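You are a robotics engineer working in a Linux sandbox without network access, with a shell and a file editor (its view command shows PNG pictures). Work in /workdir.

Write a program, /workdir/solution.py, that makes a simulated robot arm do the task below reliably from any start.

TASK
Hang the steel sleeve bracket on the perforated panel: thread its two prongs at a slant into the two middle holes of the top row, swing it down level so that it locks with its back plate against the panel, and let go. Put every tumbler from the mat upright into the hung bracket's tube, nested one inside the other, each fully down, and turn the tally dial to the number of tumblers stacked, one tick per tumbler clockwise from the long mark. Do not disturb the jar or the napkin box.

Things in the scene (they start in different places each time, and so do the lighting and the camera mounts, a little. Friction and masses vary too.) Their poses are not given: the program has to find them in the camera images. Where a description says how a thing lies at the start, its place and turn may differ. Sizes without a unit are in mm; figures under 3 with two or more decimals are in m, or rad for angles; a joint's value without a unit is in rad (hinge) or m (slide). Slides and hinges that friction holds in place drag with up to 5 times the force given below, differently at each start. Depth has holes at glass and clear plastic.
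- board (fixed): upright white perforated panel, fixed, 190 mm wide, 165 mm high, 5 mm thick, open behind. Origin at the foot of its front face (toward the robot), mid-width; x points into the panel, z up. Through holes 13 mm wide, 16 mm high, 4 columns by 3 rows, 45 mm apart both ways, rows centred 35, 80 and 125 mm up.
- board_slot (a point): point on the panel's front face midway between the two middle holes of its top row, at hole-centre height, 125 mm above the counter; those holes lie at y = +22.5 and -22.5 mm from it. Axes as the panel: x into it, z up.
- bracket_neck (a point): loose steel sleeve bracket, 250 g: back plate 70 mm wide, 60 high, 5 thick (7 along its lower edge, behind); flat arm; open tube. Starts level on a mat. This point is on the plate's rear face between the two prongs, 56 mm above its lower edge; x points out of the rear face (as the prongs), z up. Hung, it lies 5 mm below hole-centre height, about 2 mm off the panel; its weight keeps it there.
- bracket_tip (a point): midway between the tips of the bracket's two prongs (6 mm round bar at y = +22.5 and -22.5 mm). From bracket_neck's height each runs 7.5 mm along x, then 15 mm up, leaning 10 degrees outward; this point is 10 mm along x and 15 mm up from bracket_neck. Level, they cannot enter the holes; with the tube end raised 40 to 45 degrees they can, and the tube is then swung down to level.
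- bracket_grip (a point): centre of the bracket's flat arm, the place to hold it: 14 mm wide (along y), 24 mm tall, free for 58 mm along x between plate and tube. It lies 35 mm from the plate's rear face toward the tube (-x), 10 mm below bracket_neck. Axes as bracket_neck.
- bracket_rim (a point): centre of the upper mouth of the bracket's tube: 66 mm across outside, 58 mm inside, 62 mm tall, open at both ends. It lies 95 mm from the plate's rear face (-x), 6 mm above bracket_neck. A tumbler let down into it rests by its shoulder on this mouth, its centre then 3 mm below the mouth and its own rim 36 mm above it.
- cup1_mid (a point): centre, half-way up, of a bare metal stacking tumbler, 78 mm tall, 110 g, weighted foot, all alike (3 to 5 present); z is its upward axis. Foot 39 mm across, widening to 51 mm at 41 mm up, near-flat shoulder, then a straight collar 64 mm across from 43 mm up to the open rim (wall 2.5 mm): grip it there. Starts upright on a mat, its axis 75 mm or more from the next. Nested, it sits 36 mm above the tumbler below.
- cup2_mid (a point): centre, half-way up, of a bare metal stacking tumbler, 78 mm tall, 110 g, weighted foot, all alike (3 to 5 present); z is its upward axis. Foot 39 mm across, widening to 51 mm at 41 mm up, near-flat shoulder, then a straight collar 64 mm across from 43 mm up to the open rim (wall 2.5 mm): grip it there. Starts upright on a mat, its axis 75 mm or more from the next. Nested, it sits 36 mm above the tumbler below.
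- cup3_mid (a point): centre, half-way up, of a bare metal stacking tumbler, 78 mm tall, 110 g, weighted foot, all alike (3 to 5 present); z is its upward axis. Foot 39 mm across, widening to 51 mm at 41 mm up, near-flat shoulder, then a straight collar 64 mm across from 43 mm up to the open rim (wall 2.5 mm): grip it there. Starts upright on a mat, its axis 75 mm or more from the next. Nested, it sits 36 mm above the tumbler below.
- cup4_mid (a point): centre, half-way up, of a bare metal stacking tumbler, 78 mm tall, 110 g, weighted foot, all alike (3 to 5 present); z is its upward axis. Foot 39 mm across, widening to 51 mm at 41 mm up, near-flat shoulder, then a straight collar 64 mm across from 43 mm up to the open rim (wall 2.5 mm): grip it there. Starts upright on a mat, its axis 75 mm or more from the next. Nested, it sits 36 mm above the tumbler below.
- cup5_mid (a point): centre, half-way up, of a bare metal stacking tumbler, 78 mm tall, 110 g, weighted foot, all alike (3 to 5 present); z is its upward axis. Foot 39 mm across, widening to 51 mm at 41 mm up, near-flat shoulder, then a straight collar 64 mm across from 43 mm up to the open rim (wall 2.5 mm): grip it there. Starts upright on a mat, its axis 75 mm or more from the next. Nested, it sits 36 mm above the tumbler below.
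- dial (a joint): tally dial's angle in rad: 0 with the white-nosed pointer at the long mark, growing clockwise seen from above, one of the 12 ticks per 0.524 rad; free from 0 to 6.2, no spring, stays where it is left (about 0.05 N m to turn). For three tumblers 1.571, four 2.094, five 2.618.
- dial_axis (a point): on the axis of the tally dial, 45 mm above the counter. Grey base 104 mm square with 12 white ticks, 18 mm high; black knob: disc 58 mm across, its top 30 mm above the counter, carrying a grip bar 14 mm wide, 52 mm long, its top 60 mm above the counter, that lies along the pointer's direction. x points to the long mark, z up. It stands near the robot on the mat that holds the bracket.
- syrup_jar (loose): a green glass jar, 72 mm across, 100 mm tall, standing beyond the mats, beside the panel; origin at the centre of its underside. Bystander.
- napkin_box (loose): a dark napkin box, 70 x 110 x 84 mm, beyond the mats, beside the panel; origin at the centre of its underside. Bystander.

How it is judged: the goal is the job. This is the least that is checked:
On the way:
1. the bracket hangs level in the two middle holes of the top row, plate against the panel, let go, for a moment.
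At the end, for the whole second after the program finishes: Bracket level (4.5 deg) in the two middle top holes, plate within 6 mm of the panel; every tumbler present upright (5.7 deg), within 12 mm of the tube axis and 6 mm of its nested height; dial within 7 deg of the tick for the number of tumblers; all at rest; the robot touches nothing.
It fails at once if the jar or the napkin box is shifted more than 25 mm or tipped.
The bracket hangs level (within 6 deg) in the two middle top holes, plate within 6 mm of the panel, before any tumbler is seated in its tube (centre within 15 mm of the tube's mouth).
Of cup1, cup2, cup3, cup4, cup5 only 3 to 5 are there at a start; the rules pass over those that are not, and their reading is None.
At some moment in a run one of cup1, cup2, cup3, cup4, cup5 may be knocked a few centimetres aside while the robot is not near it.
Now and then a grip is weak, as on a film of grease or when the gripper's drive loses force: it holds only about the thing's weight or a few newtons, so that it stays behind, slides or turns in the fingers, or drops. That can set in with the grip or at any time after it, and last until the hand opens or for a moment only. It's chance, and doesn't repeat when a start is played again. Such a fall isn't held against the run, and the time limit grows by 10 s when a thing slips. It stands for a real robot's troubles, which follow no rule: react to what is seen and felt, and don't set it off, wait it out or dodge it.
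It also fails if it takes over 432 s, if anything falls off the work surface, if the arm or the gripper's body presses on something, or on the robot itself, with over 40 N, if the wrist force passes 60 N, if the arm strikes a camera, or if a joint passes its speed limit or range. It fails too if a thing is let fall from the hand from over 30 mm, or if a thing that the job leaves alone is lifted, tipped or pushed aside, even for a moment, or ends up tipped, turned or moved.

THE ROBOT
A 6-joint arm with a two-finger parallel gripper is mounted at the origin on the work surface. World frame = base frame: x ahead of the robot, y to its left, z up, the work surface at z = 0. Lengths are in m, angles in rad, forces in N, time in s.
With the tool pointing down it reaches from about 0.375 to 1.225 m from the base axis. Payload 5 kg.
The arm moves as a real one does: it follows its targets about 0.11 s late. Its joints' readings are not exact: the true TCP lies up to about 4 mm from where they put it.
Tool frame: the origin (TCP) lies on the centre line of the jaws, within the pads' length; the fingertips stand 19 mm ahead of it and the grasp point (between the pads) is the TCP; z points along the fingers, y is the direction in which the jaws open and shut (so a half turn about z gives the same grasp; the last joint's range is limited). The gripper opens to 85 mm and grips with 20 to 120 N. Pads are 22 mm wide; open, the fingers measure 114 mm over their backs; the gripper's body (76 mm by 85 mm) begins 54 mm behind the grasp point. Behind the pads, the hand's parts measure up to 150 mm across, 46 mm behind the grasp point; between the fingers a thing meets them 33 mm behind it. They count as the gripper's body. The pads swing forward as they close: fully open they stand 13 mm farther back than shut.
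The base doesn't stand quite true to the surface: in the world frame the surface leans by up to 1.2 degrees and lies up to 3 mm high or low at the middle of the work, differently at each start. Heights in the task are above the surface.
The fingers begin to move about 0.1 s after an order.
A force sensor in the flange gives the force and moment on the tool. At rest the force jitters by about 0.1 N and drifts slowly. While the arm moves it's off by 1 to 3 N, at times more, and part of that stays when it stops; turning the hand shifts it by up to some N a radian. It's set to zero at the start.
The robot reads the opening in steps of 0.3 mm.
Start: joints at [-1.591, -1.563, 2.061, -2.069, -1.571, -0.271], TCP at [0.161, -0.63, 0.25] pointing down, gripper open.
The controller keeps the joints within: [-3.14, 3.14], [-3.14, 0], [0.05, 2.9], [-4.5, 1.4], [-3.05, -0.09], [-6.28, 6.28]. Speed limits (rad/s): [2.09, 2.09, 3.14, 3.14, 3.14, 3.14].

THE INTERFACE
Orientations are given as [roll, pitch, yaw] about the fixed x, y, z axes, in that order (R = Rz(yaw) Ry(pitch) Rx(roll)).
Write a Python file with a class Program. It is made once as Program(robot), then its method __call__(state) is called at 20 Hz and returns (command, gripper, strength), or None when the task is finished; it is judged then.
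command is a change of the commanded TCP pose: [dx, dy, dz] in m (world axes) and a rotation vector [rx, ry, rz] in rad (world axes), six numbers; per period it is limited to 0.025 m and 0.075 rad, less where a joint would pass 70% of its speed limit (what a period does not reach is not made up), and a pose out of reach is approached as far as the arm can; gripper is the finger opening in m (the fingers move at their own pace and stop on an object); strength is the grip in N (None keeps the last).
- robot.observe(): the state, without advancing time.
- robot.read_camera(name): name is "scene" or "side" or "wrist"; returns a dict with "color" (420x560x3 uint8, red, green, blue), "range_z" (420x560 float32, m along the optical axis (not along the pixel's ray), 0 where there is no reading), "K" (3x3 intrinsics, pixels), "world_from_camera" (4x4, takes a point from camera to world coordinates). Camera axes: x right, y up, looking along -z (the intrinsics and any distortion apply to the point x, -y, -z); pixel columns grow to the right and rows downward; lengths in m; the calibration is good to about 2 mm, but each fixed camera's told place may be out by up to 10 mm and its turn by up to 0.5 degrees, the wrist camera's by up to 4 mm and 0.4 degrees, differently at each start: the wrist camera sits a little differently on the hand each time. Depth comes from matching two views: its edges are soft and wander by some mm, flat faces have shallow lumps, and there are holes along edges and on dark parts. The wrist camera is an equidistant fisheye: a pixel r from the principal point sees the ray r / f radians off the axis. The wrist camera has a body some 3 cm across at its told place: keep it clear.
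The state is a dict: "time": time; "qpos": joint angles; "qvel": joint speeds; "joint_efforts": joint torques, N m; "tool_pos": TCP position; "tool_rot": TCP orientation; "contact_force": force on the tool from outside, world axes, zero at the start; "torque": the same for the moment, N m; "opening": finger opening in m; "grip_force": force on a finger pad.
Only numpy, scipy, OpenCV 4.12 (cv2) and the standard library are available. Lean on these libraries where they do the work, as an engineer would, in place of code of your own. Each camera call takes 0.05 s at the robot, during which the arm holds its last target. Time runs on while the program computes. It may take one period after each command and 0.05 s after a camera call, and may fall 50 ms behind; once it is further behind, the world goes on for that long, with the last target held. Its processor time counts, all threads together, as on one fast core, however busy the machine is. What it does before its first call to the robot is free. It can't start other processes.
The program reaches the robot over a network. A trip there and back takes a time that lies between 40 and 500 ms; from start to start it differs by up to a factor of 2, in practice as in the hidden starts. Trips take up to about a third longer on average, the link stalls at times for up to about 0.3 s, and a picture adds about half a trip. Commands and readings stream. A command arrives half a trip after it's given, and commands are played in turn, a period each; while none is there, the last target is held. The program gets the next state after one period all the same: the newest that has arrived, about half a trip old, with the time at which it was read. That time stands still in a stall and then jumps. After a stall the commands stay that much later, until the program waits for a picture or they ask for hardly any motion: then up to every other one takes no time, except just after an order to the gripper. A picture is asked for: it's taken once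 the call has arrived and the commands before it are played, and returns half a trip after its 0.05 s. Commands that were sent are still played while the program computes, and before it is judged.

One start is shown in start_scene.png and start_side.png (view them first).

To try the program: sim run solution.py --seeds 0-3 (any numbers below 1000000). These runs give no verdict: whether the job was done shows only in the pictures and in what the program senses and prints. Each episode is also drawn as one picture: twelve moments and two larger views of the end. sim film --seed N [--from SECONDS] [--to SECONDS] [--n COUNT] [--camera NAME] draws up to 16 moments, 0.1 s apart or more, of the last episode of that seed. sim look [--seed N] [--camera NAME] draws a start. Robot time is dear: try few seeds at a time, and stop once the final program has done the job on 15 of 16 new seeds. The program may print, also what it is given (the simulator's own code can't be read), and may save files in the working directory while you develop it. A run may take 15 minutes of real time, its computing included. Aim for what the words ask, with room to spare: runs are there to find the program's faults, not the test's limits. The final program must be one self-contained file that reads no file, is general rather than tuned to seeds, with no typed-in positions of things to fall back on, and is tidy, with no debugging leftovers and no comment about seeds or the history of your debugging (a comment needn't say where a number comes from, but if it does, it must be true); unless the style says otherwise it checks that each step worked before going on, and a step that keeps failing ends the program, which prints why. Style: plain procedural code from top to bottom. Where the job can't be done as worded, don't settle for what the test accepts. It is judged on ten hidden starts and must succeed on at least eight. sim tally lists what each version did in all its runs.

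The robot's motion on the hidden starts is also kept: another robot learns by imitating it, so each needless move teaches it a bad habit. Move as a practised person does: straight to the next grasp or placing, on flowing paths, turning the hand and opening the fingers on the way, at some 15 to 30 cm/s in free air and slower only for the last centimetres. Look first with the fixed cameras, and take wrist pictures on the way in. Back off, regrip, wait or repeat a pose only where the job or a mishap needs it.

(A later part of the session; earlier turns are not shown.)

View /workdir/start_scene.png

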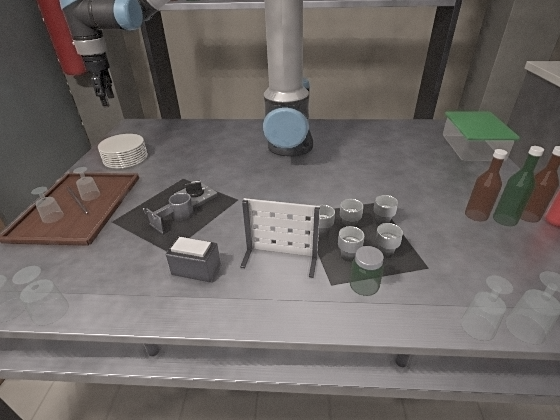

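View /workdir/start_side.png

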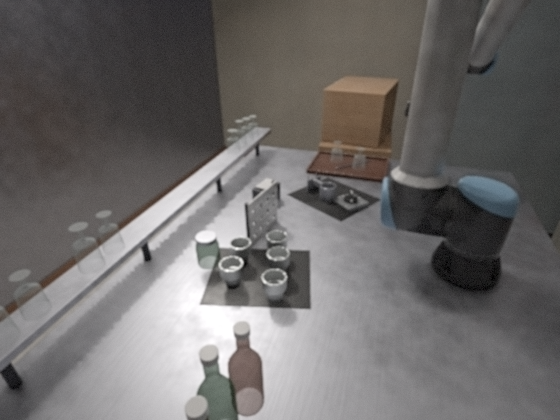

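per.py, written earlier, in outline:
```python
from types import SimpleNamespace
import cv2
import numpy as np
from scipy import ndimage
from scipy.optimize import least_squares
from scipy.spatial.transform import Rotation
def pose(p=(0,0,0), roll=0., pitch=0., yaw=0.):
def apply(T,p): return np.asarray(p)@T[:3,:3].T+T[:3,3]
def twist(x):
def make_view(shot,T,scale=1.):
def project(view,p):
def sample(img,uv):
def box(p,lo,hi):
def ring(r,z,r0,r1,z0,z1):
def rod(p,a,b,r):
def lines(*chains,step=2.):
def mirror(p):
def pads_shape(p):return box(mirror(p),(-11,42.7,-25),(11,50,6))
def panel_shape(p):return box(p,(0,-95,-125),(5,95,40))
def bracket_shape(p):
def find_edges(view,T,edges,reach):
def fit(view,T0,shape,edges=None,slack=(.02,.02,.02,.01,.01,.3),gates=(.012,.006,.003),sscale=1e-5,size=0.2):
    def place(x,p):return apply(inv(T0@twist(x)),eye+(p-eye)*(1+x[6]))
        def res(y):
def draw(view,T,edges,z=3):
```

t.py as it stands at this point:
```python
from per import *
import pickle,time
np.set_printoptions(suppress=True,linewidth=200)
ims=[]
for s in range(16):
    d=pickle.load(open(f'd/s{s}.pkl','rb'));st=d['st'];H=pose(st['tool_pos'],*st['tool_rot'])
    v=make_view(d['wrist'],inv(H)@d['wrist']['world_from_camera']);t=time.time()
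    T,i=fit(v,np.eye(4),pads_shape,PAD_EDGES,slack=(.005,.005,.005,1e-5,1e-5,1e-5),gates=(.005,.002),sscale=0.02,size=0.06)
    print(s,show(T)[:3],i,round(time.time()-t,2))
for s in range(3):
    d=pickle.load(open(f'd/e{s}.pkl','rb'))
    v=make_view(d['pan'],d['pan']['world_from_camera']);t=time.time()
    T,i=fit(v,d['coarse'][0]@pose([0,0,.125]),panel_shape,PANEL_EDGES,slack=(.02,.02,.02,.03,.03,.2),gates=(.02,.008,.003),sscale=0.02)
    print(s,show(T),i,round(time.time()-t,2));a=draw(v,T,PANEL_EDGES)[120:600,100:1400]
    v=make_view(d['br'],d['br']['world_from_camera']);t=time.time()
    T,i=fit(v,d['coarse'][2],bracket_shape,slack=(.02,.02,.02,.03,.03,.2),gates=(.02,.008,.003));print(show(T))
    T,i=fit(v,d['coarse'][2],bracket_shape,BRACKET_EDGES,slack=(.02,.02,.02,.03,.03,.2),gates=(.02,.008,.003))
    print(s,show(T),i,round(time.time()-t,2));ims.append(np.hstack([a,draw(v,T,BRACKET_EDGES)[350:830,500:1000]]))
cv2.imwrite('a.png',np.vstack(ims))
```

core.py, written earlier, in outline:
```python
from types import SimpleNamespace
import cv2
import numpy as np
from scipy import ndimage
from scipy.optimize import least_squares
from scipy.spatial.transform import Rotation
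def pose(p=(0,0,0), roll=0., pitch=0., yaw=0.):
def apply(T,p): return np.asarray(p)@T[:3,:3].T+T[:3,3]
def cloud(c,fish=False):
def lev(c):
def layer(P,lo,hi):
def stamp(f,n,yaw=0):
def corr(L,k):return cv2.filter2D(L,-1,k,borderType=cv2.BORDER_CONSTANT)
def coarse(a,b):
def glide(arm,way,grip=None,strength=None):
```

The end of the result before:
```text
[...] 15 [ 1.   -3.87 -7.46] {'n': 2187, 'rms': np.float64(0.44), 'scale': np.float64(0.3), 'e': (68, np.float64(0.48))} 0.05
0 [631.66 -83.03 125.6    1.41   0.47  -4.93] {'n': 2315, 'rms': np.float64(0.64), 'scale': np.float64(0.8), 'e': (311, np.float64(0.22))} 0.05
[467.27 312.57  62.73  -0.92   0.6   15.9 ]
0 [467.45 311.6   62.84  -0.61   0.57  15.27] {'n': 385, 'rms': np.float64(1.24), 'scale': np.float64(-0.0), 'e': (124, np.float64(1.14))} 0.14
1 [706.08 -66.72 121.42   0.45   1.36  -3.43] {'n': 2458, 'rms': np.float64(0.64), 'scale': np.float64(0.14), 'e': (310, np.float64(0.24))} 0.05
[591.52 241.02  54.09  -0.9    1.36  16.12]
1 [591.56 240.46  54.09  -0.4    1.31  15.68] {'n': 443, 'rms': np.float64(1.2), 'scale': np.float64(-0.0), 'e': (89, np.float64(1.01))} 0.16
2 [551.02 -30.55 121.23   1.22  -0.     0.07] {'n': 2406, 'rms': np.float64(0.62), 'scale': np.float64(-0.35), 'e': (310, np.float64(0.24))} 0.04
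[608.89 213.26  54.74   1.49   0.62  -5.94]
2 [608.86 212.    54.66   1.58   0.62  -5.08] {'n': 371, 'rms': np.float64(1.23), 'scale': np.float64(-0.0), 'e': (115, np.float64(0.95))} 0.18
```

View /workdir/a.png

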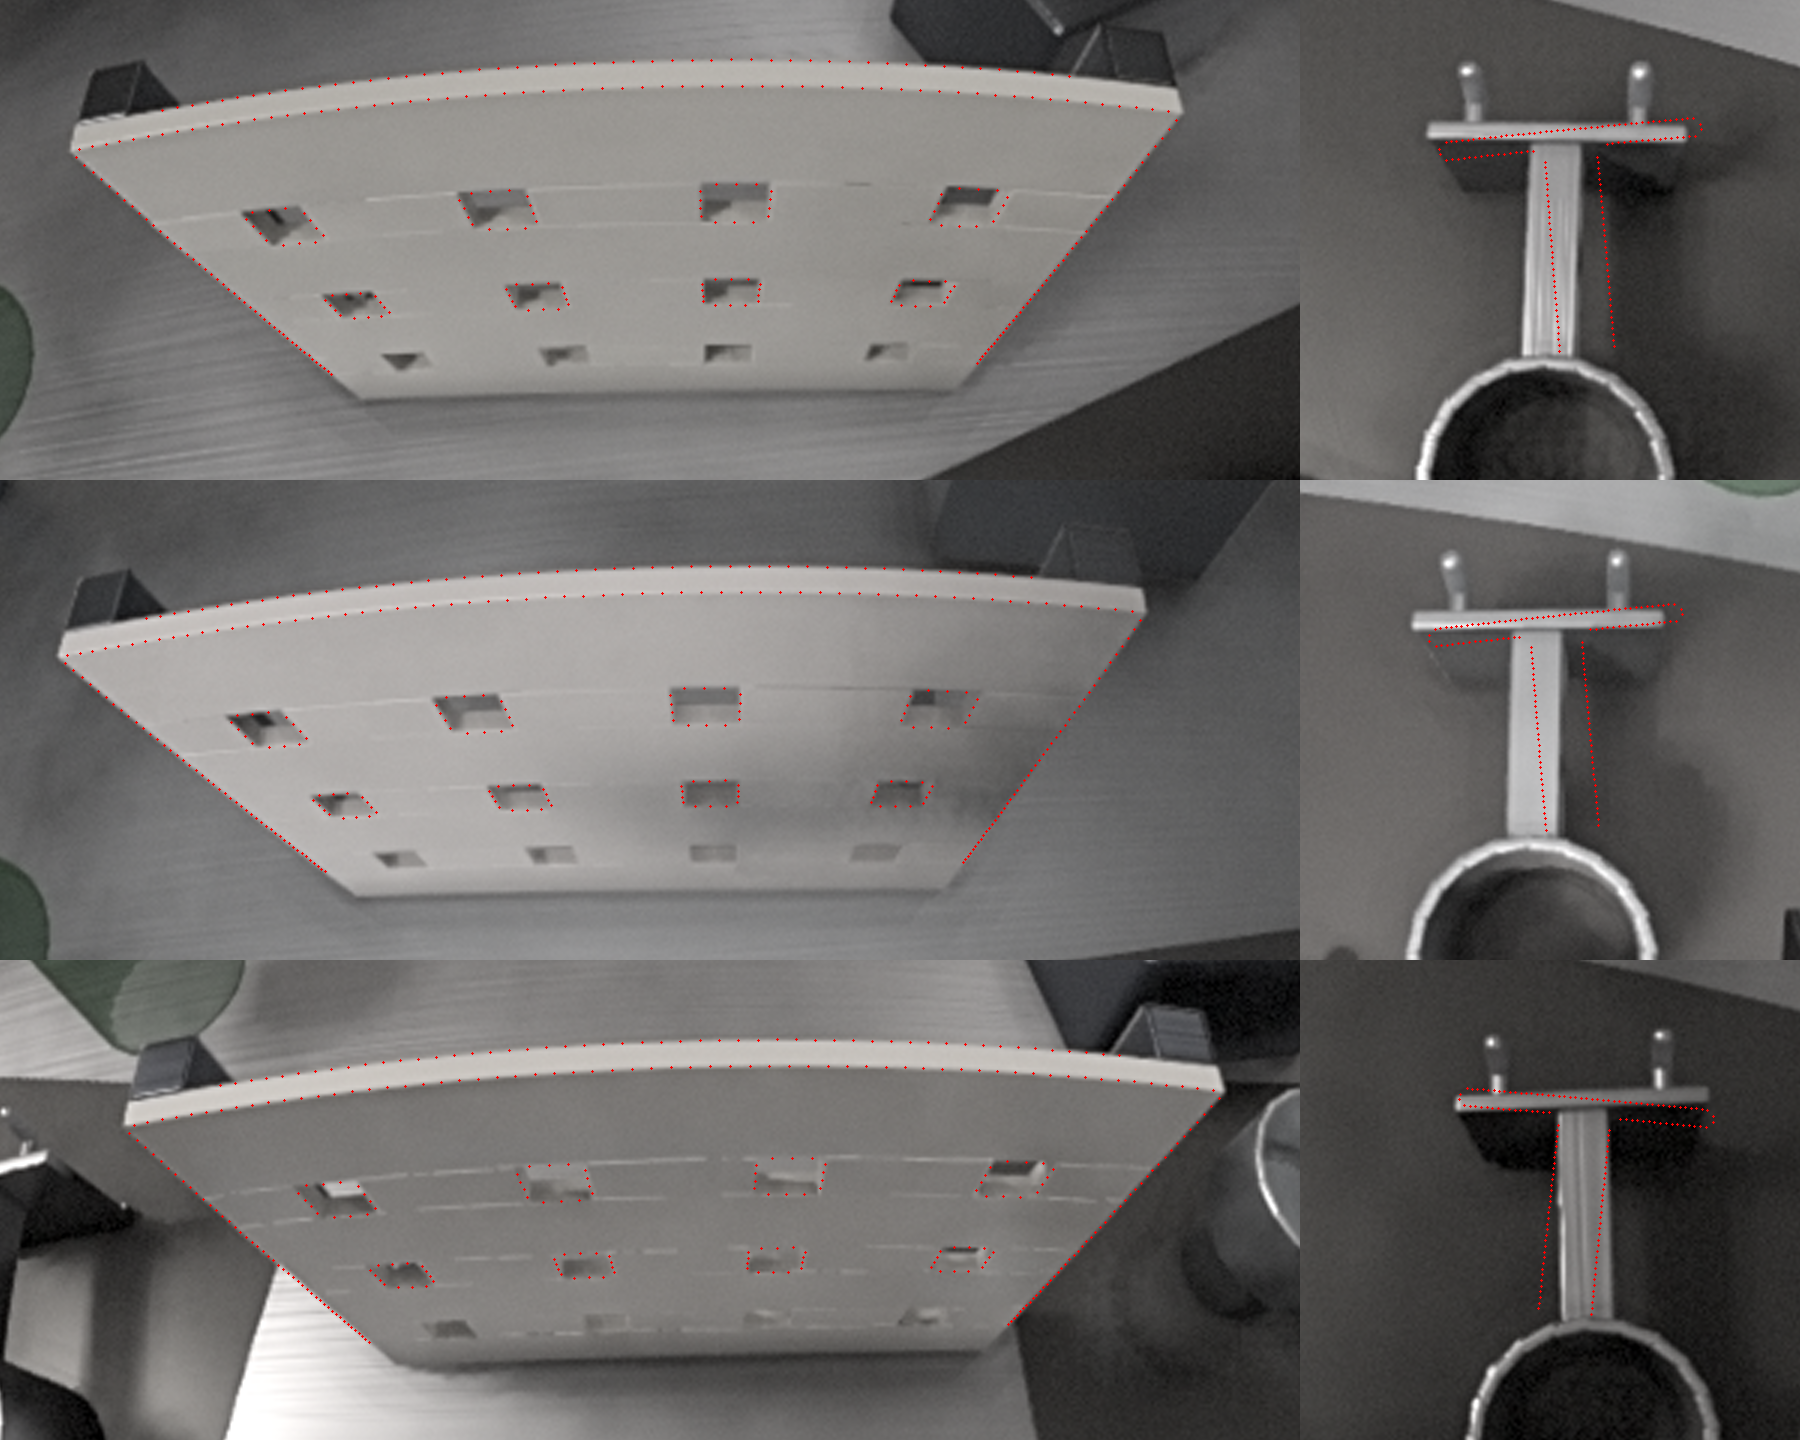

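```bash
cd /workdir; cat > t.py <<'E'
from per import *
import per
import pickle,time
np.set_printoptions(suppress=True,linewidth=200)
ims=[];r2=[]
def pads_shape(p):return np.where(p[:,2]>-0.024,box(mirror(p),(-11,42.7,-60),(11,50,60)),1)
def pads_shape(p):return box(mirror(p),(-11,42.7,-60),(11,50,60))
for s in range(16):
    d=pickle.load(open(f'd/s{s}.pkl','rb'));st=d['st'];H=pose(st['tool_pos'],*st['tool_rot'])
    v=make_view(d['wrist'],inv(H)@d['wrist']['world_from_camera']);t=time.time()
    v.points=v.points[(v.points[:,2]>-0.026)&(v.points[:,2]<-0.003)]
    T,i=fit(v,np.eye(4),pads_shape,PAD_EDGES,slack=(.005,.005,.005,1e-5,1e-5,1e-5),gates=(.005,.002),sscale=0.02,size=0.06)
    print(s,show(T)[:3],i,round(time.time()-t,2))
    if s<6:a=draw(v,T,PAD_EDGES,4);r2.append(np.hstack([a[980:1340,440:720],a[980:1340,1260:1540]]))
for s in range(3):
    d=pickle.load(open(f'd/e{s}.pkl','rb'))
    v=make_view(d['br'],d['br']['world_from_camera']);t=time.time()
    q=apply(inv(d['coarse'][2]),v.points);q=q[(q[:,2]>-0.04)&(np.linalg.norm(q,axis=1)<.15)]
    im=np.zeros((700,560,3),np.uint8)
    for p in q:cv2.circle(im,(int(280-p[1]*4000),int(120-p[0]*4000)),1,cv2.applyColorMap(np.uint8([[np.clip((p[2]+.04)*4000,0,255)]]),cv2.COLORMAP_TURBO)[0,0].tolist())
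    ims.append(im)
cv2.imwrite('a.png',np.vstack([np.hstack(ims),np.hstack(r2[:3]),np.hstack(r2[3:])]))
E
python3 t.py
```

View /workdir/a.png

```text
0 [-1.76  1.13 -2.74] {'n': 1318, 'rms': np.float64(0.41), 'scale': np.float64(0.83), 'e': (76, np.float64(0.31))} 0.03
1 [-1.03 -2.82 -1.87] {'n': 1265, 'rms': np.float64(0.45), 'scale': np.float64(-0.29), 'e': (76, np.float64(0.19))} 0.03
2 [-2.69  0.32 -0.5 ] {'n': 1317, 'rms': np.float64(0.38), 'scale': np.float64(0.06), 'e': (76, np.float64(0.22))} 0.03
3 [ 0.61 -0.07 -3.28] {'n': 1499, 'rms': np.float64(0.39), 'scale': np.float64(-0.18), 'e': (79, np.float64(0.46))} 0.03
4 [ 1.29 -0.13  1.78] {'n': 1622, 'rms': np.float64(0.41), 'scale': np.float64(-0.08), 'e': (72, np.float64(0.18))} 0.03
5 [3.29 0.79 0.29] {'n': 1381, 'rms': np.float64(0.37), 'scale': np.float64(-0.59), 'e': (72, np.float64(0.22))} 0.03
6 [ 0.43  1.11 -4.26] {'n': 1318, 'rms': np.float64(0.4), 'scale': np.float64(-0.5), 'e': (71, np.float64(0.14))} 0.03
7 [ 0.44 -1.33 -2.18] {'n': 1410, 'rms': np.float64(0.42), 'scale': np.float64(-0.67), 'e': (74, np.float64(0.22))} 0.03
8 [-0.43 -1.58 -1.87] {'n': 1289, 'rms': np.float64(0.5), 'scale': np.float64(-0.26), 'e': (73, np.float64(0.26))} 0.03
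9 [ 0.46  1.4  -2.01] {'n': 1666, 'rms': np.float64(0.42), 'scale': np.float64(0.23), 'e': (72, np.float64(0.14))} 0.03
10 [-1.72 -2.59  0.37] {'n': 1452, 'rms': np.float64(0.46), 'scale': np.float64(-0.17), 'e': (74, np.float64(0.21))} 0.03
11 [-2.46  0.93  0.32] {'n': 1385, 'rms': np.float64(0.5), 'scale': np.float64(-0.52), 'e': (72, np.float64(0.24))} 0.03
12 [ 1.75 -0.54 -3.75] {'n': 1478, 'rms': np.float64(0.37), 'scale': np.float64(0.53), 'e': (74, np.float64(0.26))} 0.04
13 [ 0.36  1.73 -2.77] {'n': 1880, 'rms': np.float64(0.36), 'scale': np.float64(0.13), 'e': (76, np.float64(0.23))} 0.03
14 [-1.3   0.75 -1.95] {'n': 1362, 'rms': np.float64(0.37), 'scale': np.float64(0.52), 'e': (72, np.float64(0.24))} 0.03
15 [ 1.06 -3.81 -3.62] {'n': 1446, 'rms': np.float64(0.44), 'scale': np.float64(0.11), 'e': (72, np.float64(0.18))} 0.03
```

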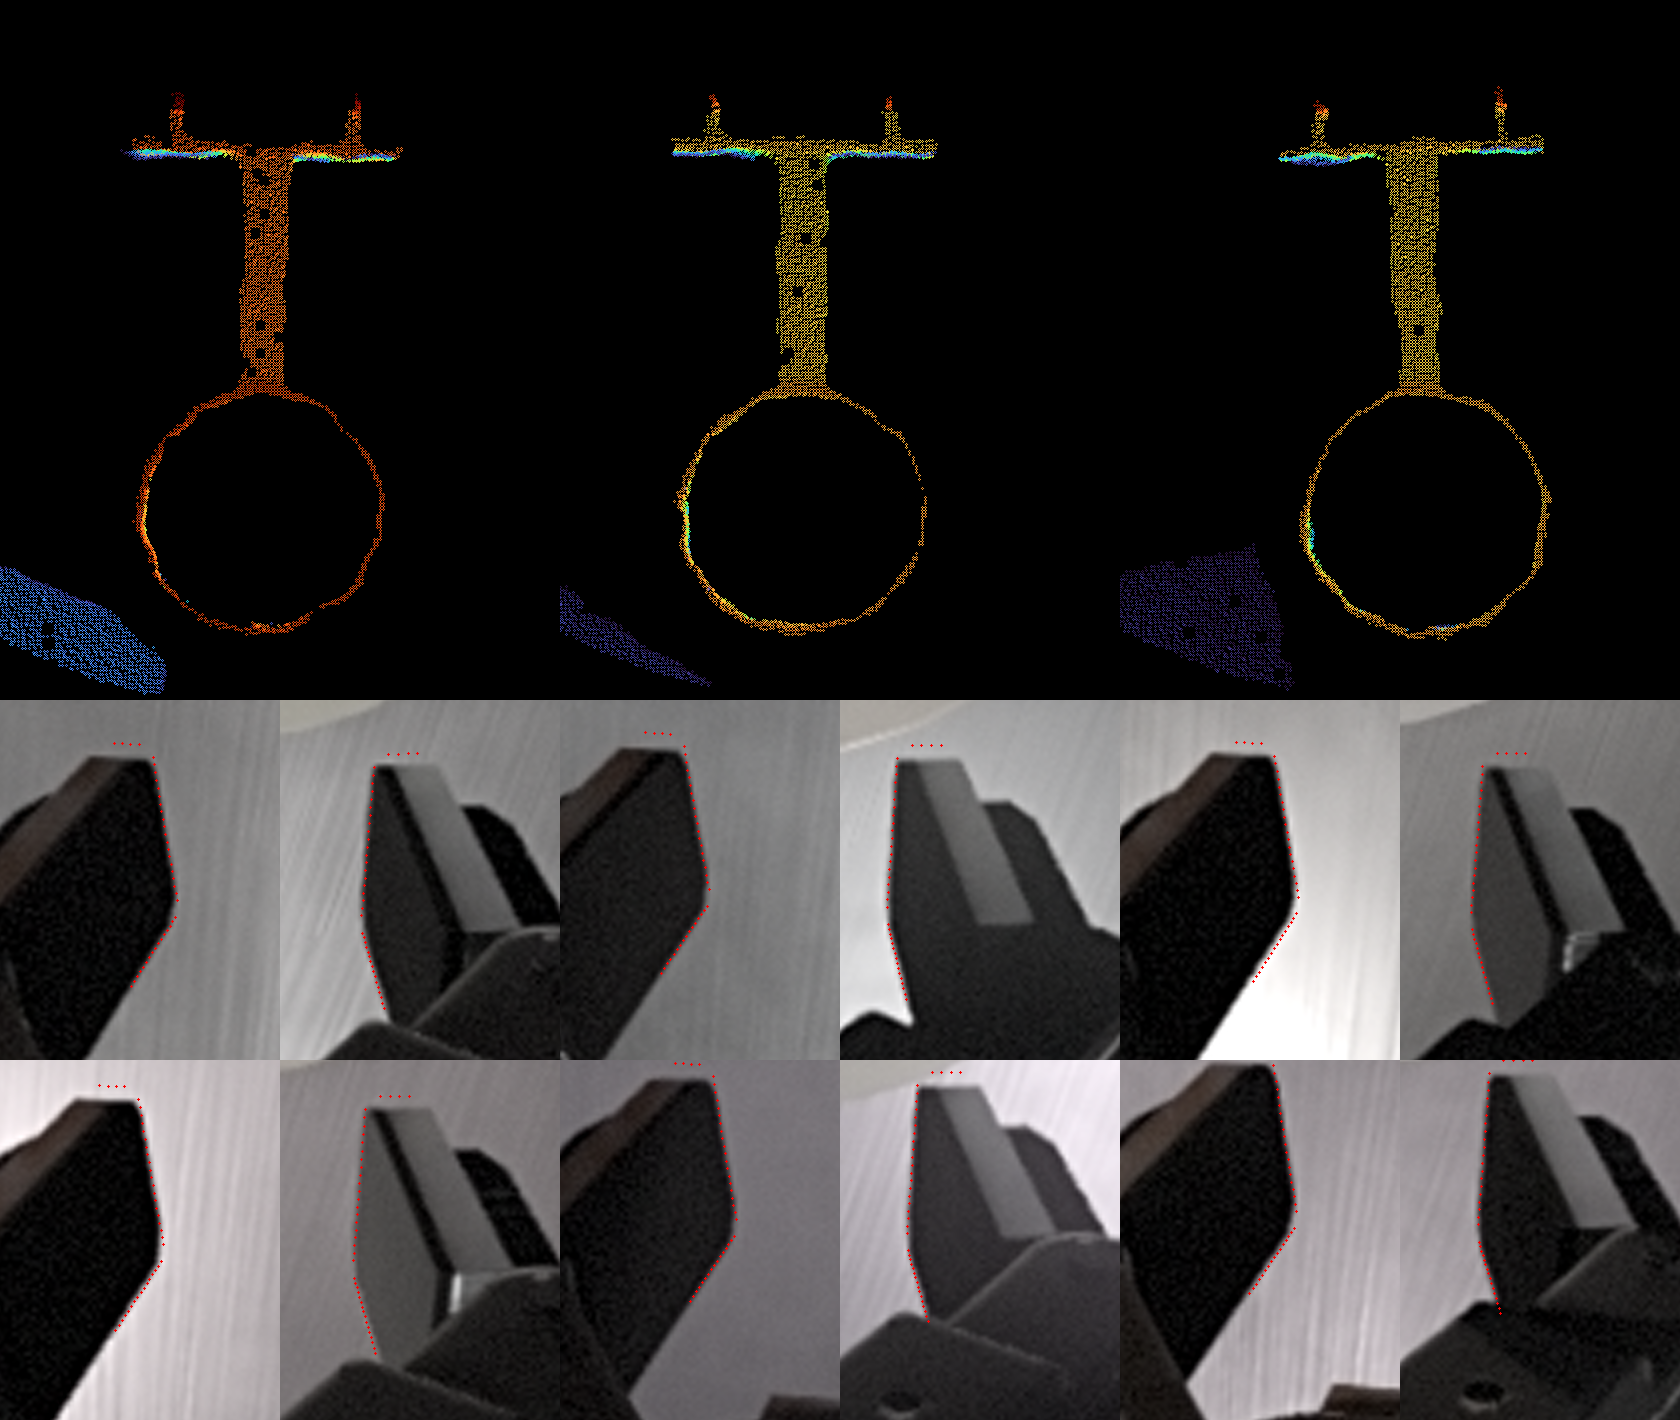

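```bash
cd /workdir; cat > t.py <<'E'
from per import *
import core,pickle,time
np.set_printoptions(suppress=True,linewidth=200)
def plane(P):
    Q=P[abs(P[:,2])<0.03][::10];w=np.ones(len(Q),bool)
    for t in (0.02,0.01,0.005,0.003):
        A=np.c_[Q[:,:2],np.ones(len(Q))];p=np.linalg.lstsq(A[w],Q[w,2],rcond=None)[0];w=abs(Q[:,2]-A@p)<t
    return pose([0,0,p[2]],np.arctan(p[1]),-np.arctan(p[0]))
ims=[];r2=[]
for s in range(3):
    d=pickle.load(open(f'd/e{s}.pkl','rb'))
    v=make_view(d['cup'],d['cup']['world_from_camera']);F=plane(v.points);P=apply(inv(F),v.points)
    c=d['coarse'][1][0][0]
    for _ in range(3):
        q=P[(np.linalg.norm(P[:,:2]-c,axis=1)<0.041)&(P[:,2]>0.072)&(P[:,2]<0.09)]
        c=least_squares(lambda c:np.linalg.norm(q[:,:2]-c,axis=1)-0.0307,c).x
    q=P[(np.linalg.norm(P[:,:2]-c,axis=1)<0.045)&(P[:,2]<0.09)];r=np.linalg.norm(q[:,:2]-c,axis=1)
    im=np.zeros((600,600,3),np.uint8);im[::60]=80;im[:,::60]=80
    for a,b in zip(r,q[:,2]):im[int(540-b*6000),int(a*6000)]=255
    ims.append(im)
    v=make_view(d['dial'],d['dial']['world_from_camera']);F=plane(v.points);c=d['coarse'][3]
    g=np.stack(np.mgrid[300:-300:-1,300:-300:-1],-1)*0.00025+c
    uv=project(v,apply(F,np.dstack([g,np.full((600,600),0.018)])))[0].astype(np.float32)
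    r2.append(cv2.remap(v.color[...,::-1],uv[...,0],uv[...,1],cv2.INTER_CUBIC))
    P=apply(inv(F),v.points);q=P[np.linalg.norm(P[:,:2]-c,axis=1)<0.05];h=np.histogram(q[:,2]*1e3,np.arange(0,70))[0];print([(i,int(x)) for i,x in enumerate(h) if x>150])
big=np.zeros((500,1800,3),np.uint8)
for k,s in enumerate((0,15)):
    d=pickle.load(open(f'd/s{s}.pkl','rb'))
    P=np.vstack([core.lev(d[c])[0] for c in('scene','side')]);P=P[(P[:,2]>0.01)&(P[:,2]<0.35)];P=P[np.argsort(P[:,2])]
    i=((1-P[:,0])/.002).astype(int);j=((0.9-P[:,1])/.002).astype(int);m=(i>=0)&(i<500)&(j>=0)&(j<900)
    big[i[m],j[m]+900*k]=cv2.applyColorMap((P[m,2]/0.35*255).astype(np.uint8)[:,None],cv2.COLORMAP_TURBO)[:,0]
big[::50]=60;big[:,::50]=60
cv2.imwrite('a.png',np.vstack([np.hstack(ims),np.hstack(r2),big]))
q=d['st']['qpos'];T=np.eye(4)
for th,dd,a,al in zip(q,(.1807,0,0,.17415,.11985,.11655),(0,-.6127,-.57155,0,0,0),(np.pi/2,0,0,np.pi/2,-np.pi/2,0)):
    T=T@pose([0,0,dd],yaw=th)@pose([a,0,0],roll=al);print(T[:3,3])
E
python3 t.py
```

View /workdir/a.png

```text
[(16, 1062), (17, 3604), (18, 2206), (19, 292), (28, 511), (29, 947), (30, 275), (58, 355), (59, 568), (60, 151)]
[(16, 780), (17, 3189), (18, 2262), (19, 373), (28, 366), (29, 945), (30, 476), (58, 195), (59, 541), (60, 373)]
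[(0, 308), (1, 205), (16, 728), (17, 2731), (18, 1801), (19, 317), (28, 316), (29, 794), (30, 434), (59, 442), (60, 348)]
[0.     0.     0.1807]
[0.00009283 0.00459258 0.79338278]
[0.01024087 0.50664739 0.52042237]
[-0.16387357  0.51016677  0.52042237]
[-0.16145154  0.62999229  0.52043468]
[-0.16145079  0.63000425  0.40388468]
```

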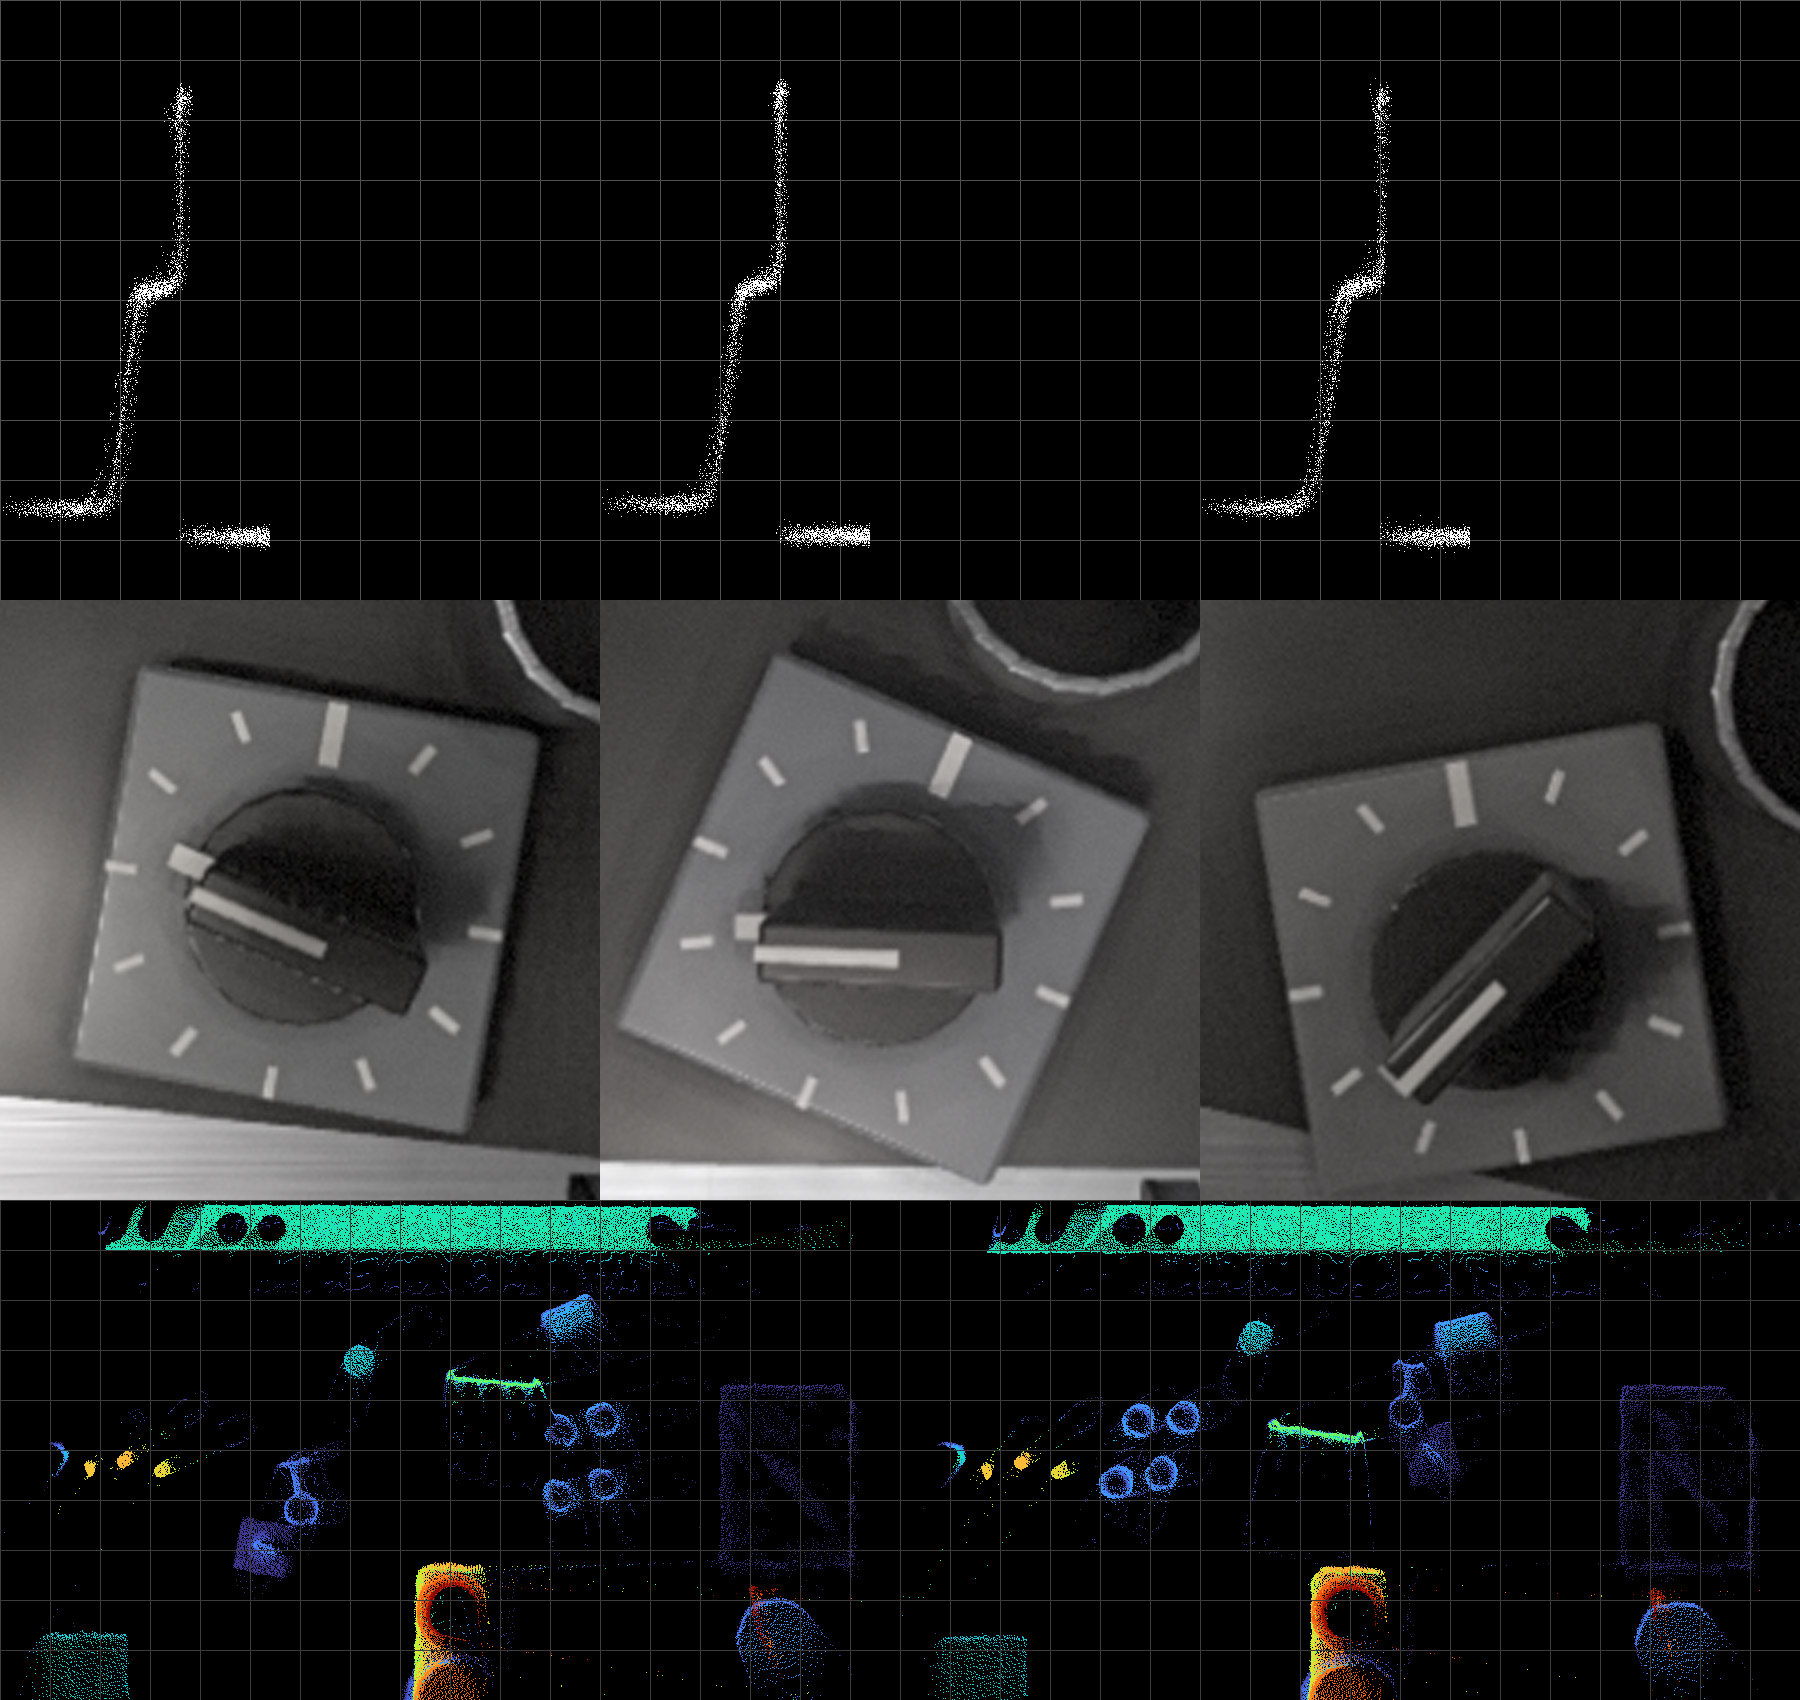

